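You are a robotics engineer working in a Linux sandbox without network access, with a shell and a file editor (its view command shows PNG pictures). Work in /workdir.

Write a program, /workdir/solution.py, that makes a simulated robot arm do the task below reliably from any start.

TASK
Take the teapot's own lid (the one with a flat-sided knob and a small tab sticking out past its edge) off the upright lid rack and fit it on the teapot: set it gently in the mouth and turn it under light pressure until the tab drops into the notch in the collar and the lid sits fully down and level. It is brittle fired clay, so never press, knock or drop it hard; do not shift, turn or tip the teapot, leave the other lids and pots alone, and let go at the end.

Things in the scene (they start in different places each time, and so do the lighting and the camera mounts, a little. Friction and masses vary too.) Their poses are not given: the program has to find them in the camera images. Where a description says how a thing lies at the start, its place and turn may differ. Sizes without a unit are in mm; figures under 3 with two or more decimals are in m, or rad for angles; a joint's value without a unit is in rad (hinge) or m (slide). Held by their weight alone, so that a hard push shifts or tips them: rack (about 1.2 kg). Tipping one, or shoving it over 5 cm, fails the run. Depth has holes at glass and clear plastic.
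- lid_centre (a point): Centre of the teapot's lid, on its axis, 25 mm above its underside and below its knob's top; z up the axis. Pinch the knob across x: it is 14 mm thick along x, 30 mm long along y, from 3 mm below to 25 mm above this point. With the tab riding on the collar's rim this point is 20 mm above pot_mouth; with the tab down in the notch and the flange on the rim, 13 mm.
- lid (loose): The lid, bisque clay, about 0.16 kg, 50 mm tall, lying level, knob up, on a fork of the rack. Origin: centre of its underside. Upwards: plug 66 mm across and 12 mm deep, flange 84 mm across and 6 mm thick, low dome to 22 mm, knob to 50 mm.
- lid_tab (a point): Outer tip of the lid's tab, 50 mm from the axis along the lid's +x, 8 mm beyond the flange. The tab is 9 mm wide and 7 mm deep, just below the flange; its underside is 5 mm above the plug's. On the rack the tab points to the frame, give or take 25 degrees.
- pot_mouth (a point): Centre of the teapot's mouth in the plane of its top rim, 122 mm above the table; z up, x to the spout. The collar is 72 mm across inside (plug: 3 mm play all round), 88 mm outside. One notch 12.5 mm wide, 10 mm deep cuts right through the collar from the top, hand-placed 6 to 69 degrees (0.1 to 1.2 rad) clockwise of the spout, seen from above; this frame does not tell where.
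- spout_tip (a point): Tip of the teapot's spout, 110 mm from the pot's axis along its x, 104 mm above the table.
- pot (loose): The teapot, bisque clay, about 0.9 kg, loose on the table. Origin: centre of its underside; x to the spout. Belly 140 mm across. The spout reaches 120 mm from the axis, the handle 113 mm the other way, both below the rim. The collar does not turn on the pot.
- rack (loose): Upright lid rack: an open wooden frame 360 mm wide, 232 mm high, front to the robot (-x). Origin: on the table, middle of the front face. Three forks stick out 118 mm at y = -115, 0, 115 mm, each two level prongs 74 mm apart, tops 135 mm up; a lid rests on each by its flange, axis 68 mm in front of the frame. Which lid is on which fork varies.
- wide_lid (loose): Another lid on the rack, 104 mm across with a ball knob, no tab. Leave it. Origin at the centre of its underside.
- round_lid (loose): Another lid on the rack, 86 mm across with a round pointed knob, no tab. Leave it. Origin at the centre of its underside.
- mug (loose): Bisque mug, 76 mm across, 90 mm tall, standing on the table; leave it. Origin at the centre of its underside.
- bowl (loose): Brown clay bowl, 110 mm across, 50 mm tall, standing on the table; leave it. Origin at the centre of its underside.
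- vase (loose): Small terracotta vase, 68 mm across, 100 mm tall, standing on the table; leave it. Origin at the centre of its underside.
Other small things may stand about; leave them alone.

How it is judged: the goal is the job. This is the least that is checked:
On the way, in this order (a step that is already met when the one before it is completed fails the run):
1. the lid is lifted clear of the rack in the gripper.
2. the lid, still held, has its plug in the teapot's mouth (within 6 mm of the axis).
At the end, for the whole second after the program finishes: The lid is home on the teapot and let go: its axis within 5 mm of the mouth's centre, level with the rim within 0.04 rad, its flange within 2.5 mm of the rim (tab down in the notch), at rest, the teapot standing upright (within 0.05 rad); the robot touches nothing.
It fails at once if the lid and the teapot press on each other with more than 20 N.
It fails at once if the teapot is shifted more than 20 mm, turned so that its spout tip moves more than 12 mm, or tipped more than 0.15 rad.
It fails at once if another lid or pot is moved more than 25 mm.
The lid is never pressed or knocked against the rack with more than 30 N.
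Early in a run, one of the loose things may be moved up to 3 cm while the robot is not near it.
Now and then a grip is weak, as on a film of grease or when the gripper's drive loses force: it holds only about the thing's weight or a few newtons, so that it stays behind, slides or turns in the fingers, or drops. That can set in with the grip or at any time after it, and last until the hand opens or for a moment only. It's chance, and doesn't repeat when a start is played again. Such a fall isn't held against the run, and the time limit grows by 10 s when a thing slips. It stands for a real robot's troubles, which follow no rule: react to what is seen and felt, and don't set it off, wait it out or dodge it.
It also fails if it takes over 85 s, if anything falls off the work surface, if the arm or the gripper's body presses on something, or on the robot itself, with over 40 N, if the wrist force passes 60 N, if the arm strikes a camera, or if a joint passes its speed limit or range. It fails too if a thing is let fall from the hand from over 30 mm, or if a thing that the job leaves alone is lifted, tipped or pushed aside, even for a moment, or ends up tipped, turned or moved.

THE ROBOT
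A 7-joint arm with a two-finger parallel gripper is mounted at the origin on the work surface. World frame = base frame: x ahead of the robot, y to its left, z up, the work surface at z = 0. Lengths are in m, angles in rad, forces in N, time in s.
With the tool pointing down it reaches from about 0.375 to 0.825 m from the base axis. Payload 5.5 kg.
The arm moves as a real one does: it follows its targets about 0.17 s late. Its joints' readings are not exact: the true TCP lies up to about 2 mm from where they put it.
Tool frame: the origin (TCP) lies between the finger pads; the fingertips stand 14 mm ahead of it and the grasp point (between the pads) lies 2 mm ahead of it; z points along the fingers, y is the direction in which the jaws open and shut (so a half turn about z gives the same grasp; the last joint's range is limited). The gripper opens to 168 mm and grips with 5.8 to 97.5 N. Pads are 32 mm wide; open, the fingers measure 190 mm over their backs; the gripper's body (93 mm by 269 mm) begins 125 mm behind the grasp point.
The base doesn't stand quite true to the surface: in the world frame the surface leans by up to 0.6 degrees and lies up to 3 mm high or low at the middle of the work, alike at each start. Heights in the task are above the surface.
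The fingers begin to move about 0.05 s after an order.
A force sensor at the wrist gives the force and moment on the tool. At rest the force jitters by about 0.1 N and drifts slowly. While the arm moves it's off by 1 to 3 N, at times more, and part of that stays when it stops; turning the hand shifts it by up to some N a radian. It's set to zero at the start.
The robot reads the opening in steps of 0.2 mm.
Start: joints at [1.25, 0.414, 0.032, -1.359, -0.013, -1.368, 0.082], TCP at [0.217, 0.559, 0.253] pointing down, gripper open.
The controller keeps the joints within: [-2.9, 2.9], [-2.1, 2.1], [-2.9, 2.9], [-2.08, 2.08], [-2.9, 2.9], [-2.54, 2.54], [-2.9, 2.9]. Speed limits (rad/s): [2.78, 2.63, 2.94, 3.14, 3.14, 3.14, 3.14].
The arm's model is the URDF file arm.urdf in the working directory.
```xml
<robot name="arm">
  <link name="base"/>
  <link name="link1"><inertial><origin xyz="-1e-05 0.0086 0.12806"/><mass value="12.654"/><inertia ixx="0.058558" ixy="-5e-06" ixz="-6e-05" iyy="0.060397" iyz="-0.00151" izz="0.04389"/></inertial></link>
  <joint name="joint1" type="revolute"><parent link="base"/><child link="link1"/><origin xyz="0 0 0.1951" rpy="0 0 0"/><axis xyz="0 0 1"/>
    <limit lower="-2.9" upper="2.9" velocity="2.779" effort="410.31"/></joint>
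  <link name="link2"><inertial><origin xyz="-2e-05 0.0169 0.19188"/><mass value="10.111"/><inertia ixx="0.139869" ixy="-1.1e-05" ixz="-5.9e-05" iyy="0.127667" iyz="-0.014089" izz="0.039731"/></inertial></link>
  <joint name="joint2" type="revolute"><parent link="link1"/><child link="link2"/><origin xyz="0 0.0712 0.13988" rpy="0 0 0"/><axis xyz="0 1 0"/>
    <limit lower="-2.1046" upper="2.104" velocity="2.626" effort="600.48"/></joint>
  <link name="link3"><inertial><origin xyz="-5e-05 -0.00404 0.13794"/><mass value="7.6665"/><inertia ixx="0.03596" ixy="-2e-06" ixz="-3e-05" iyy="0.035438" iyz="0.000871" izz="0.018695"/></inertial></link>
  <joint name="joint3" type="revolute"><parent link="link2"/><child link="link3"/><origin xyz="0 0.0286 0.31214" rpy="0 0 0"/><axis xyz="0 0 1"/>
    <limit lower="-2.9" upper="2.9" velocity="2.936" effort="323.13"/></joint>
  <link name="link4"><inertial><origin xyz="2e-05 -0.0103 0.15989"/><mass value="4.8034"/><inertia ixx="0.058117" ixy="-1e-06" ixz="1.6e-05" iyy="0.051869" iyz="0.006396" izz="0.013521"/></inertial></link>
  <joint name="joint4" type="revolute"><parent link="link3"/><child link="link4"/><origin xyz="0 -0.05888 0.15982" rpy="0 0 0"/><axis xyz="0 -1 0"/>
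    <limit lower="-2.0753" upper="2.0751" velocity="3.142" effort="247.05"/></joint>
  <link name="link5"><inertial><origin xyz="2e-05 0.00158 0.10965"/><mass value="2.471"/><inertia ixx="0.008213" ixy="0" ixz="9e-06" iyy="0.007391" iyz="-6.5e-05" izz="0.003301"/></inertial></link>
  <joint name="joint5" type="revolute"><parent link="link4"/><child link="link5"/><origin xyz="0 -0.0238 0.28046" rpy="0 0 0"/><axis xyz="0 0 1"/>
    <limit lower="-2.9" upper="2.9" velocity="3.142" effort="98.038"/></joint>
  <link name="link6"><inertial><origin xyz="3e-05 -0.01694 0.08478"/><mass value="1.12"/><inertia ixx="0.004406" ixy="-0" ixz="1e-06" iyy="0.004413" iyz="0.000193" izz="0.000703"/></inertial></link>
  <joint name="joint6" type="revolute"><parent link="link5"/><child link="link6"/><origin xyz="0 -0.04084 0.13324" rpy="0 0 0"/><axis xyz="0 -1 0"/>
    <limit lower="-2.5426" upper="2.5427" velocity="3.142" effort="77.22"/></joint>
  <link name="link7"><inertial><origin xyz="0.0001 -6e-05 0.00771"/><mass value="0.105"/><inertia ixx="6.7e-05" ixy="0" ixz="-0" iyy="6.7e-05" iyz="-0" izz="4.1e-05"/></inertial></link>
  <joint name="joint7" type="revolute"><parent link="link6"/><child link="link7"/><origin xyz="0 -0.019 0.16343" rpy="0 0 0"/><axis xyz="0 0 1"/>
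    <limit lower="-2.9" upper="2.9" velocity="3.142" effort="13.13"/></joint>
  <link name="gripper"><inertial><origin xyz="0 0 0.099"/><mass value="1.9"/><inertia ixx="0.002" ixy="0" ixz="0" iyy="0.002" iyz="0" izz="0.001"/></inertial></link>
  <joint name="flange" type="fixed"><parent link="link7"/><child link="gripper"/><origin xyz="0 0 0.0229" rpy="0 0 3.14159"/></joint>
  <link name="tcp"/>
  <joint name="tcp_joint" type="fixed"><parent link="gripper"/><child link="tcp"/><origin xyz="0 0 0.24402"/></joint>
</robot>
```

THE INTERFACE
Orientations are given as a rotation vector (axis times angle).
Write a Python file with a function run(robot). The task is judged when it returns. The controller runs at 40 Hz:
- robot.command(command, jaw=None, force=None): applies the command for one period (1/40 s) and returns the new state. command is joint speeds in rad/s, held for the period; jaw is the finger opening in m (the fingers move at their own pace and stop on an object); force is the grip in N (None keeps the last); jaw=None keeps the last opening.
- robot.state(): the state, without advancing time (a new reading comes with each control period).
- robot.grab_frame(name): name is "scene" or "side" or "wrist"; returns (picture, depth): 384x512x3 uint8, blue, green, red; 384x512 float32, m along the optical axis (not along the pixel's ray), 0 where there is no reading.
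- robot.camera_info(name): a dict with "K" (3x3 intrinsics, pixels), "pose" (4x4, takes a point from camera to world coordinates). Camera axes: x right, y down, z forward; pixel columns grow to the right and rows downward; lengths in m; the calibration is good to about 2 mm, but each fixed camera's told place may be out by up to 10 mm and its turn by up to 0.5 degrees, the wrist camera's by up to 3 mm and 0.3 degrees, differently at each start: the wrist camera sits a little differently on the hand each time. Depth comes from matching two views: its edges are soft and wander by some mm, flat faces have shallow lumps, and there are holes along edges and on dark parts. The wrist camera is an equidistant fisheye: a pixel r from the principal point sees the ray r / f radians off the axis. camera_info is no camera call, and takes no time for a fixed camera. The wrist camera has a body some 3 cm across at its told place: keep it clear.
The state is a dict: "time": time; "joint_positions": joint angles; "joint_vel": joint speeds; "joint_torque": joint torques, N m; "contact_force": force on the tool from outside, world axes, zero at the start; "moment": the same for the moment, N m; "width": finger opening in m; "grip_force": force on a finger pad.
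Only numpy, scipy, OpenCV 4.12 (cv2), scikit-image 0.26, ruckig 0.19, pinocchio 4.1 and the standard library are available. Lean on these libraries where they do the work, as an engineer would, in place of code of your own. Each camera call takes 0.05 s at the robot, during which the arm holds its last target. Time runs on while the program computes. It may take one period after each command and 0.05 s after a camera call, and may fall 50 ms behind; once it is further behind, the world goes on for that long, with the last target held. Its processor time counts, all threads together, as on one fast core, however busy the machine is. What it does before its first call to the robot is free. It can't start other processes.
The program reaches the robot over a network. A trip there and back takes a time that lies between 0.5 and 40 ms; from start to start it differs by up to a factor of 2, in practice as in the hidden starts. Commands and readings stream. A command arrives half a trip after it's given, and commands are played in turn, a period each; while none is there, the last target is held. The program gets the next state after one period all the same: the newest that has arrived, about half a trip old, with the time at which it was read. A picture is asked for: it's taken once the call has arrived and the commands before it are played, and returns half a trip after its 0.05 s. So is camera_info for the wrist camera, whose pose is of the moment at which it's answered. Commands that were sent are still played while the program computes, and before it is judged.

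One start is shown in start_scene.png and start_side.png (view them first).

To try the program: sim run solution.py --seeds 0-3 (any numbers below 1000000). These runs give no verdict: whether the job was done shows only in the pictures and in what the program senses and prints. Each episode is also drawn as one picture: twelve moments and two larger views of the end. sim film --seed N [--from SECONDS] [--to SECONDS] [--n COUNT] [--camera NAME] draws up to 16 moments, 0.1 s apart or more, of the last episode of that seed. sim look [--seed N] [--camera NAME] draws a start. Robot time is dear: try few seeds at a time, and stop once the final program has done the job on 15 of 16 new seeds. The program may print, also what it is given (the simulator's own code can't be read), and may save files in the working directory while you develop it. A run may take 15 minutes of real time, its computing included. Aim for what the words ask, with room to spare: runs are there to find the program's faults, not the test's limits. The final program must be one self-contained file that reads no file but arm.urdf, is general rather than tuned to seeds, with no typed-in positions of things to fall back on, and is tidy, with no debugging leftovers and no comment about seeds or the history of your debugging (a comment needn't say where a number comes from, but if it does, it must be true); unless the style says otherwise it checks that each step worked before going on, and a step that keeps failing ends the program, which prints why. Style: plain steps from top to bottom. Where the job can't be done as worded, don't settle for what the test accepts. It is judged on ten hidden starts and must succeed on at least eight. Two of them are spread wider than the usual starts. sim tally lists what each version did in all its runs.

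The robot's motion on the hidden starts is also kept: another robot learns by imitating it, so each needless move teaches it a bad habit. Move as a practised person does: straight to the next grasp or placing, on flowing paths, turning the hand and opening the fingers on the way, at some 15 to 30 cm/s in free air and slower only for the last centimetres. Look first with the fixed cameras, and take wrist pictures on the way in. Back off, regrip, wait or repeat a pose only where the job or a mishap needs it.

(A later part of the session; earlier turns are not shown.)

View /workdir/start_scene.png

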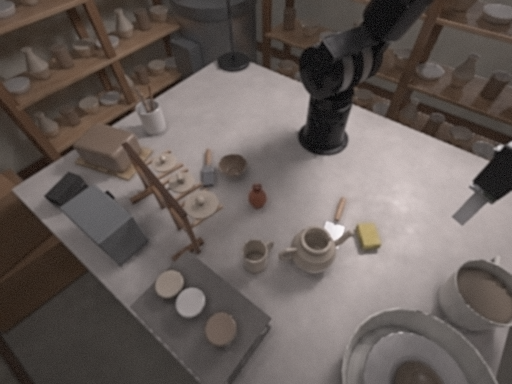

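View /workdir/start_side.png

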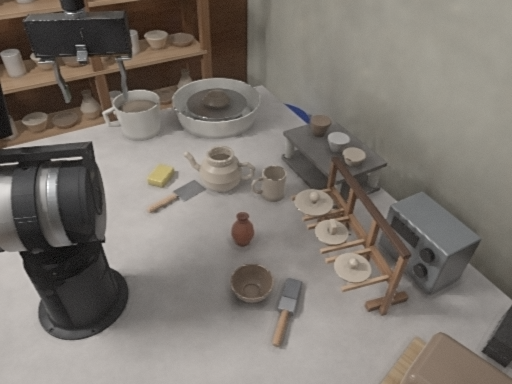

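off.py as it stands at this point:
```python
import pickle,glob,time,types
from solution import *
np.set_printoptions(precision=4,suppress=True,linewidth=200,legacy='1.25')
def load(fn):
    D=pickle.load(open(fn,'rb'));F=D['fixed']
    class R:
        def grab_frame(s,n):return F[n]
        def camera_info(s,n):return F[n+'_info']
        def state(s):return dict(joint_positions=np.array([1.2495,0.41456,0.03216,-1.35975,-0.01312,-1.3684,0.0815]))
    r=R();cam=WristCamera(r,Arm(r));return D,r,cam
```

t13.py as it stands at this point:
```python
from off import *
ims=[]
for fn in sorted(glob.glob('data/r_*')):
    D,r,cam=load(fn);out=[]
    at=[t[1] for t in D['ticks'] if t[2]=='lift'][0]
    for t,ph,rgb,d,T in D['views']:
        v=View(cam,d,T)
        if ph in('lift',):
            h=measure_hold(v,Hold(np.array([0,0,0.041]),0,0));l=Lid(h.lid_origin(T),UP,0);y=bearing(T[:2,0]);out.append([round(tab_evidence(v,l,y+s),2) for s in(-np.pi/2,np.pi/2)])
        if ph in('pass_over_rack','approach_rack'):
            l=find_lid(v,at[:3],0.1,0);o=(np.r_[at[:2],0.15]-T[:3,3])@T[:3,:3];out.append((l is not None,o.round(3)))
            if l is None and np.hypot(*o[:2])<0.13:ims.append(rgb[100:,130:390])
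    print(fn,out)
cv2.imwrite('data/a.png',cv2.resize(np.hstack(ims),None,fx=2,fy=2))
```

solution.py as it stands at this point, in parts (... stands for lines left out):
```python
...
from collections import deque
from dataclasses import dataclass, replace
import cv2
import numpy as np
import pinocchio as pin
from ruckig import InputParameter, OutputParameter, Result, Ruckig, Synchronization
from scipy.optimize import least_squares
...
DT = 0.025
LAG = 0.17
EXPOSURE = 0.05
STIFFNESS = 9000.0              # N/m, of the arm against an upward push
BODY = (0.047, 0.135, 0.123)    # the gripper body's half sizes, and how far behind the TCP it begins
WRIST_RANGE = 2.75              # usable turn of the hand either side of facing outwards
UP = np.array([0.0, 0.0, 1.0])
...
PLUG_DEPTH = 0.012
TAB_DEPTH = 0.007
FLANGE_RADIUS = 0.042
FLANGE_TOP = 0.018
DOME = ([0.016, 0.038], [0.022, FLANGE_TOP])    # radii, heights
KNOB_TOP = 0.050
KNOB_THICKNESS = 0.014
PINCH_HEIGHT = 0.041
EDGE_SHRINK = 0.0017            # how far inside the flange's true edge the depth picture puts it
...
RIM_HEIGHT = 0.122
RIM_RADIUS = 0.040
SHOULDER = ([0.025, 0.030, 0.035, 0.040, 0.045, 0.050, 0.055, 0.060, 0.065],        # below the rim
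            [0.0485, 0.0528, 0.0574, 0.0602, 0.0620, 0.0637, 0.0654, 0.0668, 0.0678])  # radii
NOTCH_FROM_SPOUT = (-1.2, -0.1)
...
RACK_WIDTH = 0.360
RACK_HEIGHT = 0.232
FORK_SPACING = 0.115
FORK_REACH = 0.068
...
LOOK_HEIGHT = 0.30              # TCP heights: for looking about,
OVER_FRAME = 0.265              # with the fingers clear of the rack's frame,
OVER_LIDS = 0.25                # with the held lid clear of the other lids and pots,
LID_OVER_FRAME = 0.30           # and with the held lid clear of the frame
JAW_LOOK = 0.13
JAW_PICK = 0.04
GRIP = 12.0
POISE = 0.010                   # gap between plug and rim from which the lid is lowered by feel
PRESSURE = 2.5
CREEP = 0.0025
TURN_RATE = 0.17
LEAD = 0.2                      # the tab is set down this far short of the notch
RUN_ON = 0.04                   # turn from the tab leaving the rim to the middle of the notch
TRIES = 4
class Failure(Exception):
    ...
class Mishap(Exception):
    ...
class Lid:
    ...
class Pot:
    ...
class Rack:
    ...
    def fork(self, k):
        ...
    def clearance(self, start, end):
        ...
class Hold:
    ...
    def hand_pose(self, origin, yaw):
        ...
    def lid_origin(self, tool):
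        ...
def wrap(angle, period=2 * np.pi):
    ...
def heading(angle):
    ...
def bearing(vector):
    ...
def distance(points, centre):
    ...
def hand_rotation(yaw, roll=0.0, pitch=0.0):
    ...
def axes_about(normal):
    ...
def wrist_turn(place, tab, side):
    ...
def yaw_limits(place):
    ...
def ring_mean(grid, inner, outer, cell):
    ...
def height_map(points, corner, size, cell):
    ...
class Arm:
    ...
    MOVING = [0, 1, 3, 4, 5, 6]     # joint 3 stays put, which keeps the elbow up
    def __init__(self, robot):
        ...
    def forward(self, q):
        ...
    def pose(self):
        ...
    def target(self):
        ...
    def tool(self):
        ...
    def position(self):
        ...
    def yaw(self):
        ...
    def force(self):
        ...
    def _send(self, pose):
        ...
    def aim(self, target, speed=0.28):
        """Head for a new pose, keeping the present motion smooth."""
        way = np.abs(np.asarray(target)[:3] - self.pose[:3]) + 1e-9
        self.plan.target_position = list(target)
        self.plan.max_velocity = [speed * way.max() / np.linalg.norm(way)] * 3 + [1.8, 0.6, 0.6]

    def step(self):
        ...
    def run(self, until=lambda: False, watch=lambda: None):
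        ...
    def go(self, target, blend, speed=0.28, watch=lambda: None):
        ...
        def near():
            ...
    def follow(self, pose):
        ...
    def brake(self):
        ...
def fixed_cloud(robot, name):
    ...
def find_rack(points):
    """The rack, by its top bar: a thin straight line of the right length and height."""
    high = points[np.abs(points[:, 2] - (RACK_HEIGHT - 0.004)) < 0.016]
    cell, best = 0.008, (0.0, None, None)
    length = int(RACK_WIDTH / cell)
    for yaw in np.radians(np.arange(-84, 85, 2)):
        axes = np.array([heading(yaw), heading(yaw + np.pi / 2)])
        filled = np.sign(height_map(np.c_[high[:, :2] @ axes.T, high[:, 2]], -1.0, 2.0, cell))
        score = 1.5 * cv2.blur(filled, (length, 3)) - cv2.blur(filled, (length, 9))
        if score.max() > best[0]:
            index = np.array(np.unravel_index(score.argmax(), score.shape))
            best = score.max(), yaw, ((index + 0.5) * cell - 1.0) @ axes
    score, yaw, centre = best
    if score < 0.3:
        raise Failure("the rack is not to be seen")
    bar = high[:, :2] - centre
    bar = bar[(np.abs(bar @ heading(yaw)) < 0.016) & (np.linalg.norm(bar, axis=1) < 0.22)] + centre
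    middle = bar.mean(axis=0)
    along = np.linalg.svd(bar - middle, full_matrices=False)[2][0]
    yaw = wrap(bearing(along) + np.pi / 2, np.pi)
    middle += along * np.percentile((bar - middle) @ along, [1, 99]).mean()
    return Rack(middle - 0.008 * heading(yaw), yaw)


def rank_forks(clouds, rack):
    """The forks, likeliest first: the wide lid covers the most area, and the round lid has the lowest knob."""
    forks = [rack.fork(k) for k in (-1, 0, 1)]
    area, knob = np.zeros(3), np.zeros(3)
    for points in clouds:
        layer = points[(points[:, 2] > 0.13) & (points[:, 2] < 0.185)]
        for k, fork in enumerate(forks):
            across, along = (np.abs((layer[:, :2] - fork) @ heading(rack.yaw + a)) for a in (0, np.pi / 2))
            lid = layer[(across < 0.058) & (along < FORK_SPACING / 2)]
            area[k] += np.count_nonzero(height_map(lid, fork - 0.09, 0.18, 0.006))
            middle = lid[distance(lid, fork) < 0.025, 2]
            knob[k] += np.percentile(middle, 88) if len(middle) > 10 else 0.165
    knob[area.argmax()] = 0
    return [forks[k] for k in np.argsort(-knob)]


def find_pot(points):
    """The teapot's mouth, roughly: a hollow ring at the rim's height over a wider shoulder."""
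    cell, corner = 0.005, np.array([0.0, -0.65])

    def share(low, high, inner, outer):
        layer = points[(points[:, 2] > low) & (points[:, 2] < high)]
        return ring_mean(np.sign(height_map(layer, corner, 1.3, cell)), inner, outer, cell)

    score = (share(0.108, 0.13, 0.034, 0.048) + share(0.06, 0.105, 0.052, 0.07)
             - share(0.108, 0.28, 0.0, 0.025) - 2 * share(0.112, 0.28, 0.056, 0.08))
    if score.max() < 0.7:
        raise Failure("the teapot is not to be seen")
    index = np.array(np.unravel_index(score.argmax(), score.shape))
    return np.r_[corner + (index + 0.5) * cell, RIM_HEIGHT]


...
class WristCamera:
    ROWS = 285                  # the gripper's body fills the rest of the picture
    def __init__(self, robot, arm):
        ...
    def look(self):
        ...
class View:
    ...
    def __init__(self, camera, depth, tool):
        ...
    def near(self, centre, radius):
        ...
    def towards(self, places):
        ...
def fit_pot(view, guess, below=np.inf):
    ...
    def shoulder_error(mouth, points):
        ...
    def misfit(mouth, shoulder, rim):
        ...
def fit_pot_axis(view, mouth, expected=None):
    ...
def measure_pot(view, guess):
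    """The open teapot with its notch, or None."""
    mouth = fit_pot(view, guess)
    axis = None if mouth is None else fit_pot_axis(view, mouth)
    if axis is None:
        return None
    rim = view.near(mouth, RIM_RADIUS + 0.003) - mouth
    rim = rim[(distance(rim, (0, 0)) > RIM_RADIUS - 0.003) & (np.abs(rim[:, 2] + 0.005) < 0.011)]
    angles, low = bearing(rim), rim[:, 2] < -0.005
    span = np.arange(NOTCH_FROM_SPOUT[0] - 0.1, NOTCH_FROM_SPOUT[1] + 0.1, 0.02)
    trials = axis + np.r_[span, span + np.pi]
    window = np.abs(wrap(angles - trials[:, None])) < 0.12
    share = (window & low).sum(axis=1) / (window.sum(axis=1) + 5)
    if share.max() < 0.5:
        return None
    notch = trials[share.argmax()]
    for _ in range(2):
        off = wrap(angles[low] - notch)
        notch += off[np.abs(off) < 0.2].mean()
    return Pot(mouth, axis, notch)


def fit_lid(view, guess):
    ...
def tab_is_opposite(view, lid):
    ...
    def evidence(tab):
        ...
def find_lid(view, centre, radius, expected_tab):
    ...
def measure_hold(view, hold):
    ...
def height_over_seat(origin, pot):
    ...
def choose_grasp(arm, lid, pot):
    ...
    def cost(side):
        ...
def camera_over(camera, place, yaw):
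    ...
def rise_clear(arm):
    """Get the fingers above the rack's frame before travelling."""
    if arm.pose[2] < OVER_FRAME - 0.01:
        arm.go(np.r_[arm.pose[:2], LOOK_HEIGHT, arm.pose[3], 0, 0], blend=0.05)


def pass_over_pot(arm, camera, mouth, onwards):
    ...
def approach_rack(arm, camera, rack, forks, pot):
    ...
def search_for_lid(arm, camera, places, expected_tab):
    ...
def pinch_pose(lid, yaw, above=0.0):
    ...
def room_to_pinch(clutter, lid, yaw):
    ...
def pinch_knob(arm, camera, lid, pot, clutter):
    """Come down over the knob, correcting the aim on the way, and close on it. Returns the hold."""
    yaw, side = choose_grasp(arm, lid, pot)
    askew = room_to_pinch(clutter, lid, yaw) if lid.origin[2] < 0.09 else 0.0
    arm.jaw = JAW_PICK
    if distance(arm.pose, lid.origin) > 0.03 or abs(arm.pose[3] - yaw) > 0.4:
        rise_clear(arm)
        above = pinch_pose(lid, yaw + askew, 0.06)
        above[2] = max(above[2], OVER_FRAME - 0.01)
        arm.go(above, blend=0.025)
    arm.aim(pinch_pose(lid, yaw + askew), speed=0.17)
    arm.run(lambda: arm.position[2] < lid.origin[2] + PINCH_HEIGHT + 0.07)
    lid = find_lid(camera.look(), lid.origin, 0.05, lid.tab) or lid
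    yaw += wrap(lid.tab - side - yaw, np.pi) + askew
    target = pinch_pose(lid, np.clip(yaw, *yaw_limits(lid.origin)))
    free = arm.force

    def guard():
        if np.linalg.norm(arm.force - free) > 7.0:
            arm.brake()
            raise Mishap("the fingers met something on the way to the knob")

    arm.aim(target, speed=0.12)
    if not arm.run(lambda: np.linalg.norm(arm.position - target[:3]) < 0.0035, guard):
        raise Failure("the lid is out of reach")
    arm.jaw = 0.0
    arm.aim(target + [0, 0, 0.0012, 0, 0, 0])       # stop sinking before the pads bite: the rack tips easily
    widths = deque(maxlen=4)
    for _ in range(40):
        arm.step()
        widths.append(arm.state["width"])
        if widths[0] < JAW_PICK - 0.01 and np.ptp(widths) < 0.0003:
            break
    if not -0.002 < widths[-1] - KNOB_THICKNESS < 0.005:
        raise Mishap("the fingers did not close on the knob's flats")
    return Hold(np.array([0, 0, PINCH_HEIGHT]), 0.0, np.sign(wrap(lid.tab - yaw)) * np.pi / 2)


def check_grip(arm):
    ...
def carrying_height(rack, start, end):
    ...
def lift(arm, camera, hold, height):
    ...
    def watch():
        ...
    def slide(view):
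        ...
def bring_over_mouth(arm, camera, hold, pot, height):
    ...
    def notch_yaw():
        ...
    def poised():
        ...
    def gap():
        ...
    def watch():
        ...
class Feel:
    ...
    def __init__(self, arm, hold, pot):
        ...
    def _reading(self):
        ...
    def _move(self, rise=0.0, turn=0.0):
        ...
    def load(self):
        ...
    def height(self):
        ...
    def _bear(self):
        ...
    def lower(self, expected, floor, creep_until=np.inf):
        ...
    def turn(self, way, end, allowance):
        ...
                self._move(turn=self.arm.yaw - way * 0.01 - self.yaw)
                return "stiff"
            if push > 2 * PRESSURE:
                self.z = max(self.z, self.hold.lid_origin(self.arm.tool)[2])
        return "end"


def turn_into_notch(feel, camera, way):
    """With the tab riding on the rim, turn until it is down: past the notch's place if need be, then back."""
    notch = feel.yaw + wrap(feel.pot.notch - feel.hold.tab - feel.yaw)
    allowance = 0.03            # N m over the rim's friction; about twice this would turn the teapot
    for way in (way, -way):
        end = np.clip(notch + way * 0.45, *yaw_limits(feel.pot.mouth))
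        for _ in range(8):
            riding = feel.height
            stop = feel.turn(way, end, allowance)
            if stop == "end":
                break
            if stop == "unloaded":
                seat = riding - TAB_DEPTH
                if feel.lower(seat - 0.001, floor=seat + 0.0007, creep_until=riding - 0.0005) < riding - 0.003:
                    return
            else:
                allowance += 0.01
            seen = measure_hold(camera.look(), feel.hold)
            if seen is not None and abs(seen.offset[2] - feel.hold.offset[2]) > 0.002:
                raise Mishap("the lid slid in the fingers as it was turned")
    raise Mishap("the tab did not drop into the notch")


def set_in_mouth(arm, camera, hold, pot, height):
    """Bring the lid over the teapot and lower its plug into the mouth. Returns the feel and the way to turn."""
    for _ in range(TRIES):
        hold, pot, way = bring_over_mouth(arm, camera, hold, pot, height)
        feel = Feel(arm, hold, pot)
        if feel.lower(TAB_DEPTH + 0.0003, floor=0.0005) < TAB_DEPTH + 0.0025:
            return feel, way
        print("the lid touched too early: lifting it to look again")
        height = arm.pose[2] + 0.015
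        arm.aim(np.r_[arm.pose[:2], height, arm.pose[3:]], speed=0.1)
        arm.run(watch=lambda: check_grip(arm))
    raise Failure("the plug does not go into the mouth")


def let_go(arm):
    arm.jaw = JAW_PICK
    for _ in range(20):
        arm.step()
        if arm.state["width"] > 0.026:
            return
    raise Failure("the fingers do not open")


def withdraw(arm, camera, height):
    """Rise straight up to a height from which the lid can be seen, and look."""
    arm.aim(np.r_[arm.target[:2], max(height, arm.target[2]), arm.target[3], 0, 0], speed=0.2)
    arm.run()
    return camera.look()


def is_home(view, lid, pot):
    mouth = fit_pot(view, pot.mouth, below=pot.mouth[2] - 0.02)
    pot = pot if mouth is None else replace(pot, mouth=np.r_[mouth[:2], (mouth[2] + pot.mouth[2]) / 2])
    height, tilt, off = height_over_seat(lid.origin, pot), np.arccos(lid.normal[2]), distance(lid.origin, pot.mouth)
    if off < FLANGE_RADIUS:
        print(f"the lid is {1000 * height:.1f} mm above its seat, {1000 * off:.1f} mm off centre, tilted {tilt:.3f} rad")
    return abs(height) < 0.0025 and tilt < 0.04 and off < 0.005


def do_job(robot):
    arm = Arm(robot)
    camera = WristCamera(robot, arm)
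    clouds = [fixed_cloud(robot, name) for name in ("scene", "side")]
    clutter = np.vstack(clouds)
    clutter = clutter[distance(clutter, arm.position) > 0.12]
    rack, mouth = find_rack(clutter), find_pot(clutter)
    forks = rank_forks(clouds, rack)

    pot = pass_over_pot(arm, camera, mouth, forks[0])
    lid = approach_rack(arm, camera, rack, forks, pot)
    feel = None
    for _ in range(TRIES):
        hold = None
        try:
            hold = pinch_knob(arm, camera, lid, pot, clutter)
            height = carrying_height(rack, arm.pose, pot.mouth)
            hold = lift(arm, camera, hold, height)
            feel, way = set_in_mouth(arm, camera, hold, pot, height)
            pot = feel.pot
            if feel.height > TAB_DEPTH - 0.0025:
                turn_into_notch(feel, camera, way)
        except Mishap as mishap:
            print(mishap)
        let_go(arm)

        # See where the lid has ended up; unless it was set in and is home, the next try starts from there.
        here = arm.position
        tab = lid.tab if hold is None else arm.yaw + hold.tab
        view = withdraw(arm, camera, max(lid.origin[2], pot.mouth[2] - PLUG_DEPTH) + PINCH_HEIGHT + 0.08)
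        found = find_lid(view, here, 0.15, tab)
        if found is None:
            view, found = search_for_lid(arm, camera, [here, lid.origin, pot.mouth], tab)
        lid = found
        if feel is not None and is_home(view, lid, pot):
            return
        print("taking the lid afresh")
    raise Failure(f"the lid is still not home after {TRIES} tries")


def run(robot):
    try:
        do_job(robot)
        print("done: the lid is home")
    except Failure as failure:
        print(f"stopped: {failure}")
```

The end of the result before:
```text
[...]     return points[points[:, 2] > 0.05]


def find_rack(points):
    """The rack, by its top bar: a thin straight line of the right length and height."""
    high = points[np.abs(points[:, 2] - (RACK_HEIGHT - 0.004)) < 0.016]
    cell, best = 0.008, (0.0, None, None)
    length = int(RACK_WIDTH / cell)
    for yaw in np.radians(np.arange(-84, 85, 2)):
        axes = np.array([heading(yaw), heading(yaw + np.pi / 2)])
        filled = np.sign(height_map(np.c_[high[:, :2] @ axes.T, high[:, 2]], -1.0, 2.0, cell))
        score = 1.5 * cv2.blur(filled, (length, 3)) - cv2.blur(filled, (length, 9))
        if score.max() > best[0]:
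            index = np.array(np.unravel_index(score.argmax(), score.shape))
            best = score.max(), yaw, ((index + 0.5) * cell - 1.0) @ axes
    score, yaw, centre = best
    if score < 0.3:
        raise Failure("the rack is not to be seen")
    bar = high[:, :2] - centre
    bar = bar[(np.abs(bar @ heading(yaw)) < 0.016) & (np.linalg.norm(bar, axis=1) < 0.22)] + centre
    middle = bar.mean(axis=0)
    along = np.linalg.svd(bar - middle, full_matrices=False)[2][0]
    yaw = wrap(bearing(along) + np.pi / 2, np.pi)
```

```bash
cd /workdir; python3 - <<'E'
s=open('solution.py').read()
def rep(a,b):
    global s
    assert s.count(a)==1,a
    s=s.replace(a,b)
def cut(a,b):
    global s
    i=s.index(a);j=s.index(b,i);t=s[i:j];s=s[:i]+s[j:];return t
rep("""    if arm.pose[2] < OVER_FRAME - 0.01:
        arm.go(np.r_[arm.pose[:2], LOOK_HEIGHT, arm.pose[3], 0, 0], blend=0.05)
""","""    if arm.pose[2] < OVER_FRAME:
        arm.go(np.r_[arm.pose[:2], LOOK_HEIGHT, arm.pose[3], 0, 0], blend=LOOK_HEIGHT - OVER_FRAME)
""")
rep("max(above[2], OVER_FRAME - 0.01)","max(above[2], OVER_FRAME)")
t=cut("def set_in_mouth","def let_go");rep("def turn_into_notch",t+"def turn_into_notch")
cut("def withdraw","def is_home")
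rep("def is_home(view, lid, pot):\n",'''def withdraw_and_find_lid(arm, camera, lid, hold, pot):
    """Rise straight up and see where the lid has ended up. Returns the view and the lid."""
    here = arm.position
    tab = lid.tab if hold is None else arm.yaw + hold.tab
    height = max(lid.origin[2], pot.mouth[2] - PLUG_DEPTH) + PINCH_HEIGHT + 0.08
    arm.aim(np.r_[arm.target[:2], max(height, arm.target[2]), arm.target[3], 0, 0], speed=0.2)
    arm.run()
    view = camera.look()
    found = find_lid(view, here, 0.15, tab)
    return (view, found) if found else search_for_lid(arm, camera, [here, lid.origin, pot.mouth], tab)


def is_home(view, lid, pot):
''')
rep('''        print(f"the lid is {1000 * height:.1f} mm above its seat, {1000 * off:.1f} mm off centre, tilted {tilt:.3f} rad")''',
'''        print(f"lid: {1000 * height:.1f} mm above its seat, {1000 * off:.1f} mm off centre, tilted {tilt:.3f} rad")''')
cut("def do_job","def run(robot)")
rep("def run(robot)",'''def do_job(robot):
    arm = Arm(robot)
    camera = WristCamera(robot, arm)

    # 1. Find the rack, the teapot and the likeliest fork with the fixed cameras.
    clouds = [fixed_cloud(robot, name) for name in ("scene", "side")]
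    clutter = np.vstack(clouds)
    clutter = clutter[distance(clutter, arm.position) > 0.12]
    rack, mouth = find_rack(clutter), find_pot(clutter)
    forks = rank_forks(clouds, rack)

    # 2. On the way to the rack, find the notch and then the lid with the wrist camera.
    pot = pass_over_pot(arm, camera, mouth, forks[0])
    lid = approach_rack(arm, camera, rack, forks, pot)

    set_in = False
    for _ in range(TRIES):
        hold = None
        try:
            # 3. Pinch the knob and lift the lid.
            hold = pinch_knob(arm, camera, lid, pot, clutter)
            height = carrying_height(rack, arm.pose, pot.mouth)
            hold = lift(arm, camera, hold, height)

            # 4. Set it in the mouth, and turn it unless the tab has gone straight into the notch.
            feel, way = set_in_mouth(arm, camera, hold, pot, height)
            pot, set_in = feel.pot, True
            if feel.height > TAB_DEPTH - 0.0025:
                turn_into_notch(feel, camera, way)
        except Mishap as mishap:
            print(mishap)

        # 5. Let go and check. If the lid is not home, the next try starts from where it lies.
        let_go(arm)
        view, lid = withdraw_and_find_lid(arm, camera, lid, hold, pot)
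        if set_in and is_home(view, lid, pot):
            return
        print("taking the lid afresh")
    raise Failure(f"the lid is still not home after {TRIES} tries")


def run(robot)''')
open('solution.py','w').write(s)
E
sed -i "s/'withdraw'/'withdraw_and_find_lid'/" devtail.py
cat > t15.py <<'E'
from off import *
src=open('solution.py').read().replace("    knob[area.argmax()] = 0","    a=np.sort(area);k=np.sort(np.delete(knob,area.argmax()));print('area %.2f knob %.1f'%(a[2]/a[1],500*(k[1]-k[0])),end=' ')\n    knob[area.argmax()] = 0").replace("    if score < 0.3:","    print('rack %.2f yaw %.2f'%(score,yaw),end=' ')\n    if score < 0.3:").replace("    if score.max() < 0.7:","    i,j=np.unravel_index(score.argmax(),score.shape);o=score.copy();o[i-10:i+10,j-10:j+10]=0;print('pot %.2f next %.2f'%(score.max(),o.max()),end=' ')\n    if score.max() < 0.7:").replace("    if share.max() < 0.5:","    print('notch %.2f'%share.max(),end=' ')\n    if share.max() < 0.5:");exec(src)
for fn in sorted(glob.glob('data/r_*')):
    D,r,cam=load(fn);Ps=[fixed_cloud(r,n) for n in('scene','side')];P=np.vstack(Ps);P=P[distance(P,(0.217,0.559))>0.12];rack=find_rack(P);g=find_pot(P)
    at=[t[1] for t in D['ticks'] if t[2]=='lift'][0];f=rank_forks(Ps,rack);p=measure_pot(View(cam,*D['views'][0][3:]),g);print('%.3f %.2f'%(distance(at,f[0]),wrap(p.notch-p.axis,np.pi)))
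E
python3 t15.py
cat > fuzz.py <<'E'
from solution import *
rng=np.random.default_rng(0)
class R:
    def state(s):return dict(joint_positions=np.array([1.2495,0.41456,0.03216,-1.35975,-0.01312,-1.3684,0.0815]))
a=Arm(R());a._send=lambda p:None;bad=0;N=60000
for i in range(N):
    t=a.pose;k=rng.random()
    try:
        if k<0.3:t=np.r_[rng.uniform(.4,.7),rng.uniform(-.4,.4),rng.uniform(.15,.3),rng.uniform(-3,3),0,rng.normal()*0.01]
        elif k<0.5:t[2]=rng.uniform(.15,.3)
        elif k<0.6:t=a.target
        else:t=a.target+rng.normal(size=6)*[.001,.001,.001,.02,0,.003]
        if k>0.93:a.brake()
        else:a.aim(t,rng.choice([.08,.1,.17,.28]))
        for _ in range(rng.integers(1,40)):a.step()
    except Exception as e:
        bad+=1
        if bad<3:print(str(e)[:600])
print(bad,N)
E
python3 fuzz.py
```

```text
rack 0.98 yaw 0.24 pot 1.79 next 0.84 area 1.52 knob 10.4 notch 0.86 0.003 -0.63
rack 1.06 yaw 0.00 pot 1.65 next 0.80 area 1.41 knob 13.5 notch 0.85 0.007 -1.08
rack 1.05 yaw 0.10 pot 1.58 next 0.89 area 1.44 knob 11.4 notch 0.81 0.006 -0.70
rack 1.01 yaw 0.07 pot 1.67 next 0.80 area 1.25 knob 11.5 notch 0.86 0.007 -0.49
rack 1.07 yaw -0.35 pot 1.67 next 0.77 area 1.32 knob 9.0 notch 0.85 0.006 -0.15
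rack 1.07 yaw -0.52 pot 1.61 next 0.91 area 1.40 knob 9.6 notch 0.86 0.008 -0.16
rack 0.89 yaw 0.10 pot 1.57 next 0.90 area 1.34 knob 12.0 notch 0.85 0.002 -1.04
rack 1.02 yaw 0.35 pot 1.61 next 0.86 area 1.37 knob 8.6 notch 0.83 0.006 -0.65
rack 1.01 yaw 0.31 pot 1.63 next 0.81 area 1.49 knob 9.9 notch 0.83 0.008 -1.06
rack 1.05 yaw -0.35 pot 1.62 next 0.80 area 1.34 knob 7.6 notch 0.84 0.003 -1.09
rack 0.97 yaw 0.03 pot 1.55 next 0.81 area 1.33 knob 9.2 notch 0.84 0.004 -0.65
rack 1.12 yaw -0.63 pot 1.65 next 0.71 area 1.41 knob 10.3 notch 0.84 0.007 -1.10
rack 1.07 yaw -0.59 pot 1.63 next 0.79 area 1.40 knob 7.7 notch 0.80 0.007 -0.60
rack 1.08 yaw -0.73 pot 1.65 next 0.80 area 1.35 knob 8.7 notch 0.85 0.007 -0.64
rack 1.06 yaw -0.17 pot 1.64 next 0.92 area 1.26 knob 11.9 notch 0.83 0.008 -0.48
rack 0.99 yaw 0.24 pot 1.75 next 0.79 area 1.34 knob 9.9 notch 0.78 0.010 -0.29
rack 0.99 yaw 0.28 pot 1.56 next 0.81 area 1.43 knob 9.3 notch 0.85 0.007 -0.24
rack 1.07 yaw -0.31 pot 1.80 next 0.93 area 1.40 knob 11.8 notch 0.83 0.009 -0.54
rack 1.05 yaw -0.03 pot 1.67 next 0.76 area 1.27 knob 12.6 notch 0.81 0.008 -0.88
rack 1.05 yaw -0.49 pot 1.77 next 0.82 area 1.37 knob 8.2 notch 0.84 0.011 -0.95
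rack 0.93 yaw 0.42 pot 1.59 next 0.79 area 1.44 knob 9.6 notch 0.81 0.006 -0.13
rack 0.95 yaw 0.07 pot 1.72 next 0.80 area 1.27 knob 9.6 notch 0.85 0.006 -1.08
rack 1.02 yaw 0.07 pot 1.72 next 0.82 area 1.35 knob 13.1 notch 0.86 0.004 -1.12
rack 1.03 yaw -0.21 pot 1.61 next 0.80 area 1.31 knob 12.1 notch 0.83 0.002 -0.54
rack 1.04 yaw 0.00 pot 1.71 next 0.78 area 1.27 knob 13.6 notch 0.84 0.007 -0.30
rack 1.09 yaw -0.31 pot 1.58 next 0.78 area 1.38 knob 11.2 notch 0.81 0.004 -0.66
rack 1.05 yaw 0.07 pot 1.65 next 0.81 area 1.48 knob 12.4 notch 0.81 0.003 -0.83
rack 1.04 yaw 0.21 pot 1.68 next 0.88 area 1.28 knob 11.5 notch 0.85 0.003 -0.39

[ruckig] error in step 2 in dof: 3 for t sync: 0.000000 input: 
inp.synchronization = Synchronization.Phase
inp.current_position = [0.5231229256014001, -0.03380589648536267, 0.2550058679240932, 0.9638900139406493, 0, -0.006821619760499961]
inp.current_velocity = [0, -8.673617379884035e-18, 0, 2.263686993859648e-16, 0, -8.673617379884035e-19]
inp.current_acceleration = [0, 0, 0, 0, 0, 0]
inp.target_position = [0.5231229256014001, -0.03380589648536267, 0.2550058679240932, 0.9638900139406494, 0, -0.006821619760499961]
inp.target_velocity = [0, 0, 0, 0, 0, 0]
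inp.target_acceleration = [0, 0, 0, 0

[ruckig] error in step 2 in dof: 3 for t sync: 0.000000 input: 
inp.synchronization = Synchronization.Phase
inp.current_position = [0.5231229256014001, -0.03380589648536267, 0.2550058679240932, 0.9638900139406493, 0, -0.006821619760499961]
inp.current_velocity = [0, -8.673617379884035e-18, 0, 2.263686993859648e-16, 0, -8.673617379884035e-19]
inp.current_acceleration = [0, 0, 0, 0, 0, 0]
inp.target_position = [0.5231229256014001, -0.03380589648536267, 0.2550058679240932, 0.9638900139406494, 0, -0.006821619760499961]
inp.target_velocity = [0, 0, 0, 0, 0, 0]
inp.target_acceleration = [0, 0, 0, 0
27 60000
```

```bash
cd /workdir; python3 - <<'E'
s=open('solution.py').read()
def rep(a,b):
    global s
    assert s.count(a)==1,a
    s=s.replace(a,b)
rep("score.max() < 0.7","score.max() < 1.05")
rep("""        self.plan.target_position = list(target)
        self.plan.max_velocity""","""        # Ruckig cannot plan a move that is nothing but round-off.
        self.plan.current_position = list(self.pose.round(8))
        self.plan.current_velocity = list(np.round(self.plan.current_velocity, 8))
        self.plan.current_acceleration = list(np.round(self.plan.current_acceleration, 8))
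        self.plan.target_position = list(np.round(target, 8))
        self.plan.max_velocity""")
open('solution.py','w').write(s)
E
python3 fuzz.py
```

```text
0 60000
```

```bash
cd /workdir; sim run solution.py --seeds 100-107 | grep -v printed
```

```text
seed 100: ran (16.67 s, 0.17 s of it while the program computed)
  peaks (forces smoothed over 0.04 s; joint_speed as a share of its limit): {'wrist_N': 3.18, 'joint_speed': 0.43}
    lid: 0.3 mm above its seat, 0.9 mm off centre, tilted 0.013 rad
    done: the lid is home
seed 101: ran (14.52 s, 0.17 s of it while the program computed)
  peaks (forces smoothed over 0.04 s; joint_speed as a share of its limit): {'wrist_N': 3.46, 'joint_speed': 0.7}
    the lid slid in the fingers as it was turned
    lid: 0.6 mm above its seat, 2.2 mm off centre, tilted 0.013 rad
    done: the lid is home
seed 102: ran (16.01 s, 0.21 s of it while the program computed)
  peaks (forces smoothed over 0.04 s; joint_speed as a share of its limit): {'wrist_N': 3.39, 'joint_speed': 0.24}
    lid: 0.6 mm above its seat, 0.5 mm off centre, tilted 0.010 rad
    done: the lid is home
seed 103: ran (15.62 s, 0.17 s of it while the program computed)
  peaks (forces smoothed over 0.04 s; joint_speed as a share of its limit): {'wrist_N': 3.77, 'joint_speed': 0.41}
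    lid: 0.9 mm above its seat, 1.3 mm off centre, tilted 0.012 rad
    done: the lid is home
seed 104: ran (17.67 s, 0.1 s of it while the program computed)
  peaks (forces smoothed over 0.04 s; joint_speed as a share of its limit): {'wrist_N': 4.11, 'joint_speed': 0.33}
    the lid slid in the fingers as it was lifted
    taking the lid afresh
    lid: 0.7 mm above its seat, 1.4 mm off centre, tilted 0.004 rad
    done: the lid is home
seed 105: ran (15.5 s, 0.14 s of it while the program computed)
  peaks (forces smoothed over 0.04 s; joint_speed as a share of its limit): {'wrist_N': 3.69, 'joint_speed': 0.68}
    lid: 0.4 mm above its seat, 0.8 mm off centre, tilted 0.010 rad
    done: the lid is home
seed 106: ran (16.2 s, 0.11 s of it while the program computed)
  peaks (forces smoothed over 0.04 s; joint_speed as a share of its limit): {'wrist_N': 4.95, 'joint_speed': 0.3}
    lid: 0.2 mm above its seat, 0.6 mm off centre, tilted 0.011 rad
    done: the lid is home
seed 107: ran (16.57 s, 0.05 s of it while the program computed)
  peaks (forces smoothed over 0.04 s; joint_speed as a share of its limit): {'wrist_N': 4.89, 'joint_speed': 0.29}
    lid: 0.2 mm above its seat, 0.8 mm off centre, tilted 0.008 rad
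    done: the lid is home
seed 100 drawn, picture: /workdir/pics/film_49_100.png
seed 101 drawn, picture: /workdir/pics/film_49_101.png
seed 102 drawn, picture: /workdir/pics/film_49_102.png
seed 103 drawn, picture: /workdir/pics/film_49_103.png
seed 104 drawn, picture: /workdir/pics/film_49_104.png
seed 105 drawn, picture: /workdir/pics/film_49_105.png
seed 106 drawn, picture: /workdir/pics/film_49_106.png
seed 107 drawn, picture: /workdir/pics/film_49_107.png
8 run
```

```bash
cd /workdir; sim run solution.py --seeds 108-115 | grep -v printed
```

View /workdir/pics/film_49_101.png

View /workdir/pics/film_49_104.png

```text
seed 108: ran (16.4 s, 0.16 s of it while the program computed)
  peaks (forces smoothed over 0.04 s; joint_speed as a share of its limit): {'wrist_N': 6.44, 'joint_speed': 0.24}
    lid: 0.8 mm above its seat, 0.2 mm off centre, tilted 0.009 rad
    done: the lid is home
seed 109: ran (18.0 s, 0.16 s of it while the program computed)
  peaks (forces smoothed over 0.04 s; joint_speed as a share of its limit): {'wrist_N': 3.4, 'joint_speed': 0.27}
    the lid slid in the fingers as it was lifted
    taking the lid afresh
    lid: 0.3 mm above its seat, 1.0 mm off centre, tilted 0.001 rad
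    done: the lid is home
seed 110: ran (16.11 s, 0.1 s of it while the program computed)
  peaks (forces smoothed over 0.04 s; joint_speed as a share of its limit): {'wrist_N': 3.36, 'joint_speed': 0.42}
    lid: 0.5 mm above its seat, 1.0 mm off centre, tilted 0.009 rad
    done: the lid is home
seed 111: ran (16.44 s, 0.09 s of it while the program computed)
  peaks (forces smoothed over 0.04 s; joint_speed as a share of its limit): {'wrist_N': 3.21, 'joint_speed': 0.51}
    lid: 0.7 mm above its seat, 0.4 mm off centre, tilted 0.011 rad
    done: the lid is home
seed 112: ran (15.37 s)
  peaks (forces smoothed over 0.04 s; joint_speed as a share of its limit): {'wrist_N': 3.4, 'joint_speed': 0.21}
    lid: 0.7 mm above its seat, 0.6 mm off centre, tilted 0.003 rad
    done: the lid is home
seed 113: ran (15.77 s, 0.1 s of it while the program computed)
  peaks (forces smoothed over 0.04 s; joint_speed as a share of its limit): {'wrist_N': 3.45, 'joint_speed': 0.42}
    lid: 0.1 mm above its seat, 1.1 mm off centre, tilted 0.008 rad
    done: the lid is home
seed 114: ran (16.63 s, 0.22 s of it while the program computed)
  peaks (forces smoothed over 0.04 s; joint_speed as a share of its limit): {'wrist_N': 3.7, 'joint_speed': 0.36}
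    lid: 0.7 mm above its seat, 1.1 mm off centre, tilted 0.008 rad
    done: the lid is home
seed 115: ran (18.52 s, 0.15 s of it while the program computed)
  peaks (forces smoothed over 0.04 s; joint_speed as a share of its limit): {'wrist_N': 3.49, 'joint_speed': 0.53}
    the lid slid in the fingers as it was lifted
    taking the lid afresh
    lid: 0.1 mm above its seat, 0.7 mm off centre, tilted 0.003 rad
    done: the lid is home
seed 108 drawn, picture: /workdir/pics/film_57_108.png
seed 109 drawn, picture: /workdir/pics/film_57_109.png
seed 110 drawn, picture: /workdir/pics/film_57_110.png
seed 111 drawn, picture: /workdir/pics/film_57_111.png
seed 112 drawn, picture: /workdir/pics/film_57_112.png
seed 113 drawn, picture: /workdir/pics/film_57_113.png
seed 114 drawn, picture: /workdir/pics/film_57_114.png
seed 115 drawn, picture: /workdir/pics/film_57_115.png
8 run
```

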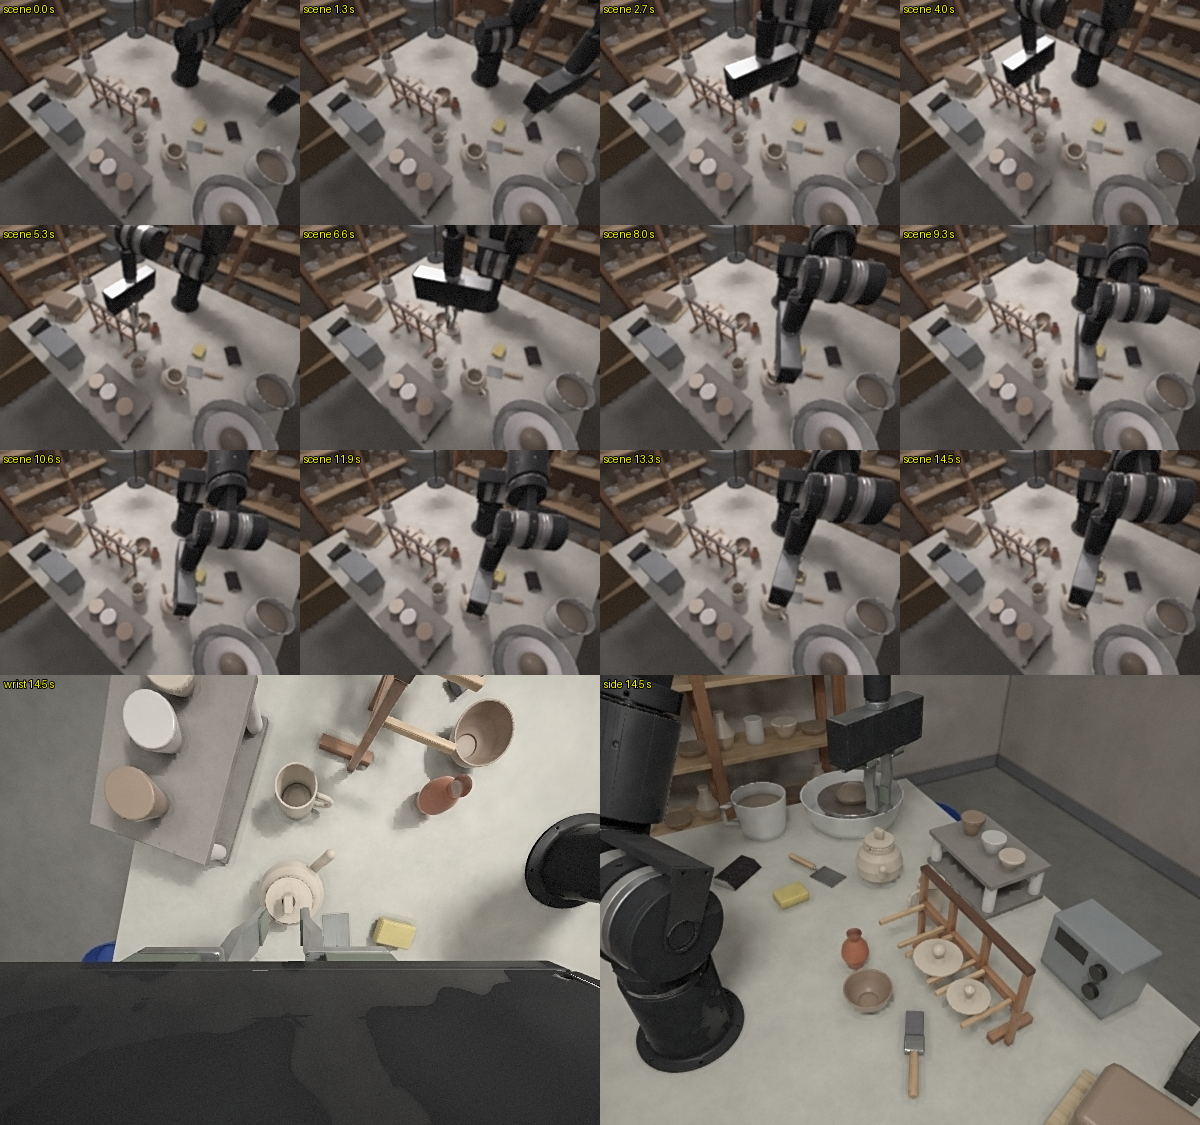

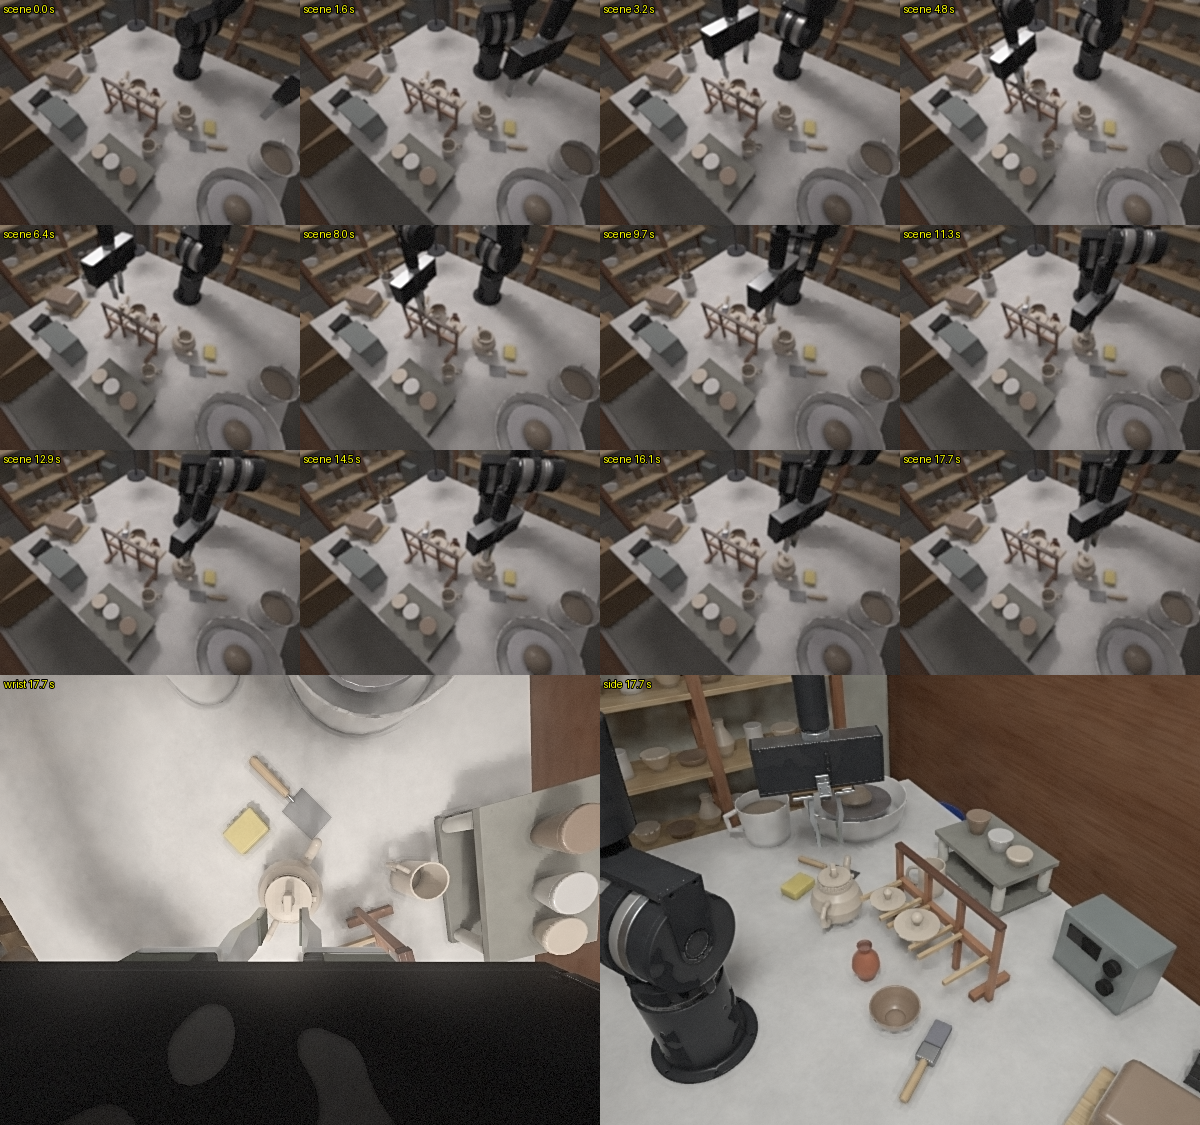

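```bash
cd /workdir; python3 - <<'E'
import cv2,glob,numpy as np
f=sorted(glob.glob('pics/film_*_1[01][0-9].png'),key=lambda n:n[-7:]);t=[]
for n in f:
    im=cv2.imread(n);a=cv2.resize(im[835:955,230:350],(180,180),interpolation=cv2.INTER_CUBIC);b=cv2.resize(im[790:1090,760:1080],(300,281))
    c=np.zeros((281,480,3),np.uint8);c[:180,:180]=a;c[:,180:]=b;cv2.putText(c,n[-7:-4],(10,230),0,1,(255,255,255));t.append(c)
cv2.imwrite('data/a.png',np.vstack([np.hstack(t[i:i+4]) for i in range(0,16,4)]))
E
sim film --seed 101 --from 9.5 --to 13 --n 6 --camera side; sim tally solution.py | tail -8
```

View /workdir/data/a.png

```text
picture: /workdir/pics/part_2_101.png
version 7, dev_shift.py: 2 runs, on seeds 14-15; peak wrist force 10 N, highest fall 0 mm, largest shift of a thing to be left alone 1 mm
version 8, dev_notch.py: 2 runs, on seeds 16-17; peak wrist force 8 N, highest fall 0 mm, largest shift of a thing to be left alone 2 mm
version 9, dev_loose.py: 2 runs, on seeds 18-19; peak wrist force 7 N, highest fall 1 mm, largest shift of a thing to be left alone 22 mm
version 10, dev_droppot.py: 2 runs, on seeds 20-21; peak wrist force 64 N, highest fall 25 mm, largest shift of a thing to be left alone 1 mm
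version 11, dev_loose.py: 2 runs, on seeds 18-19; peak wrist force 4 N, highest fall 0 mm, largest shift of a thing to be left alone 1 mm
version 12, dev_droppot.py: 2 runs, on seeds 20-21; peak wrist force 20 N, highest fall 25 mm, largest shift of a thing to be left alone 6 mm
version 13, dev.py: 8 runs, on seeds 22-29; peak wrist force 5 N, highest fall 0 mm, largest shift of a thing to be left alone 1 mm
version 14, solution.py as it stands: 16 runs, on seeds 100-115; peak wrist force 6 N, highest fall 0 mm, largest shift of a thing to be left alone 2 mm
```

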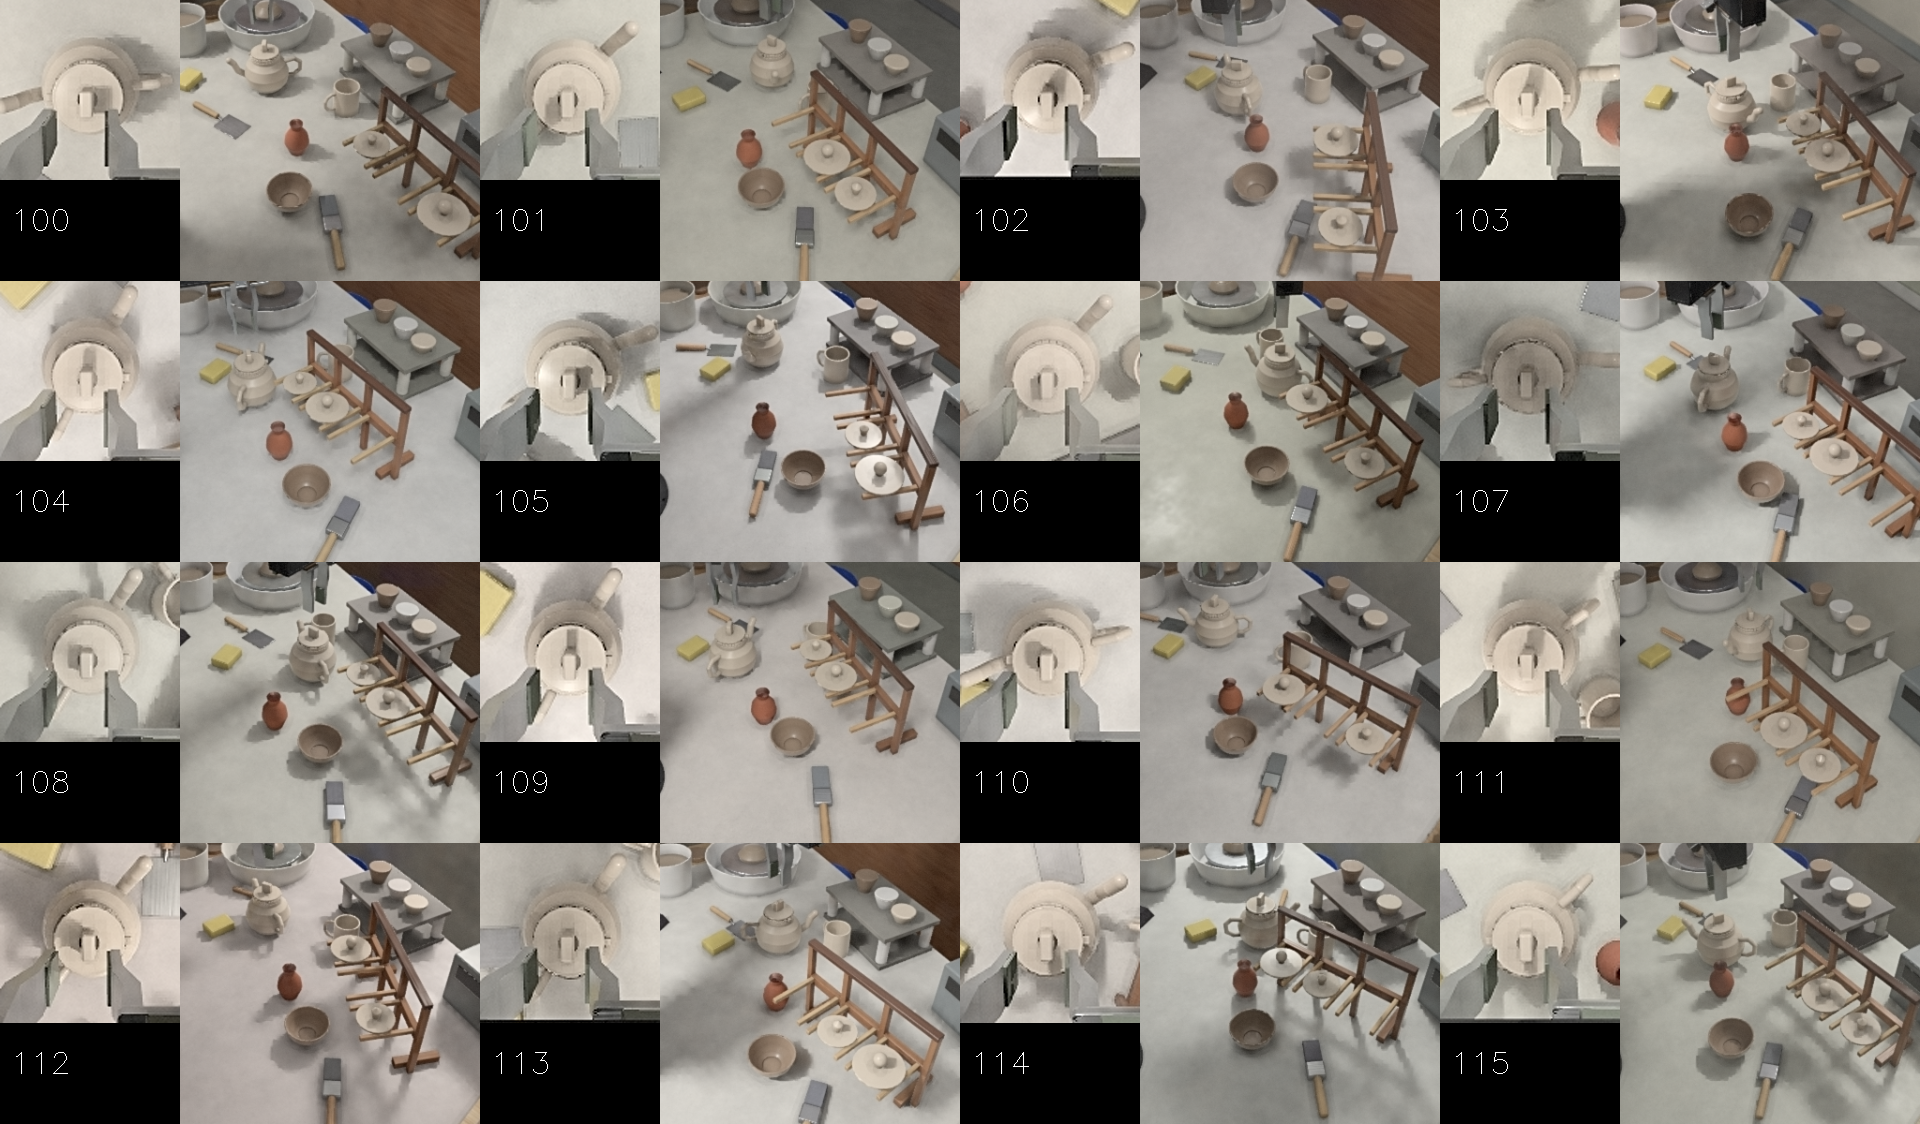

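```bash
cd /workdir; mkdir -p scratch; for f in *.py out.txt; do [ $f != solution.py ] && mv $f scratch/; done; mv data scratch/; rm -rf __pycache__; ls; grep -n -i "seed\|debug\|pickle\|open(" solution.py; sim tally solution.py | tail -1
```

```text
arm.urdf
pics
scratch
solution.py
start_scene.png
start_side.png
version 14, solution.py as it stands: 16 runs, on seeds 100-115; peak wrist force 6 N, highest fall 0 mm, largest shift of a thing to be left alone 2 mm
```

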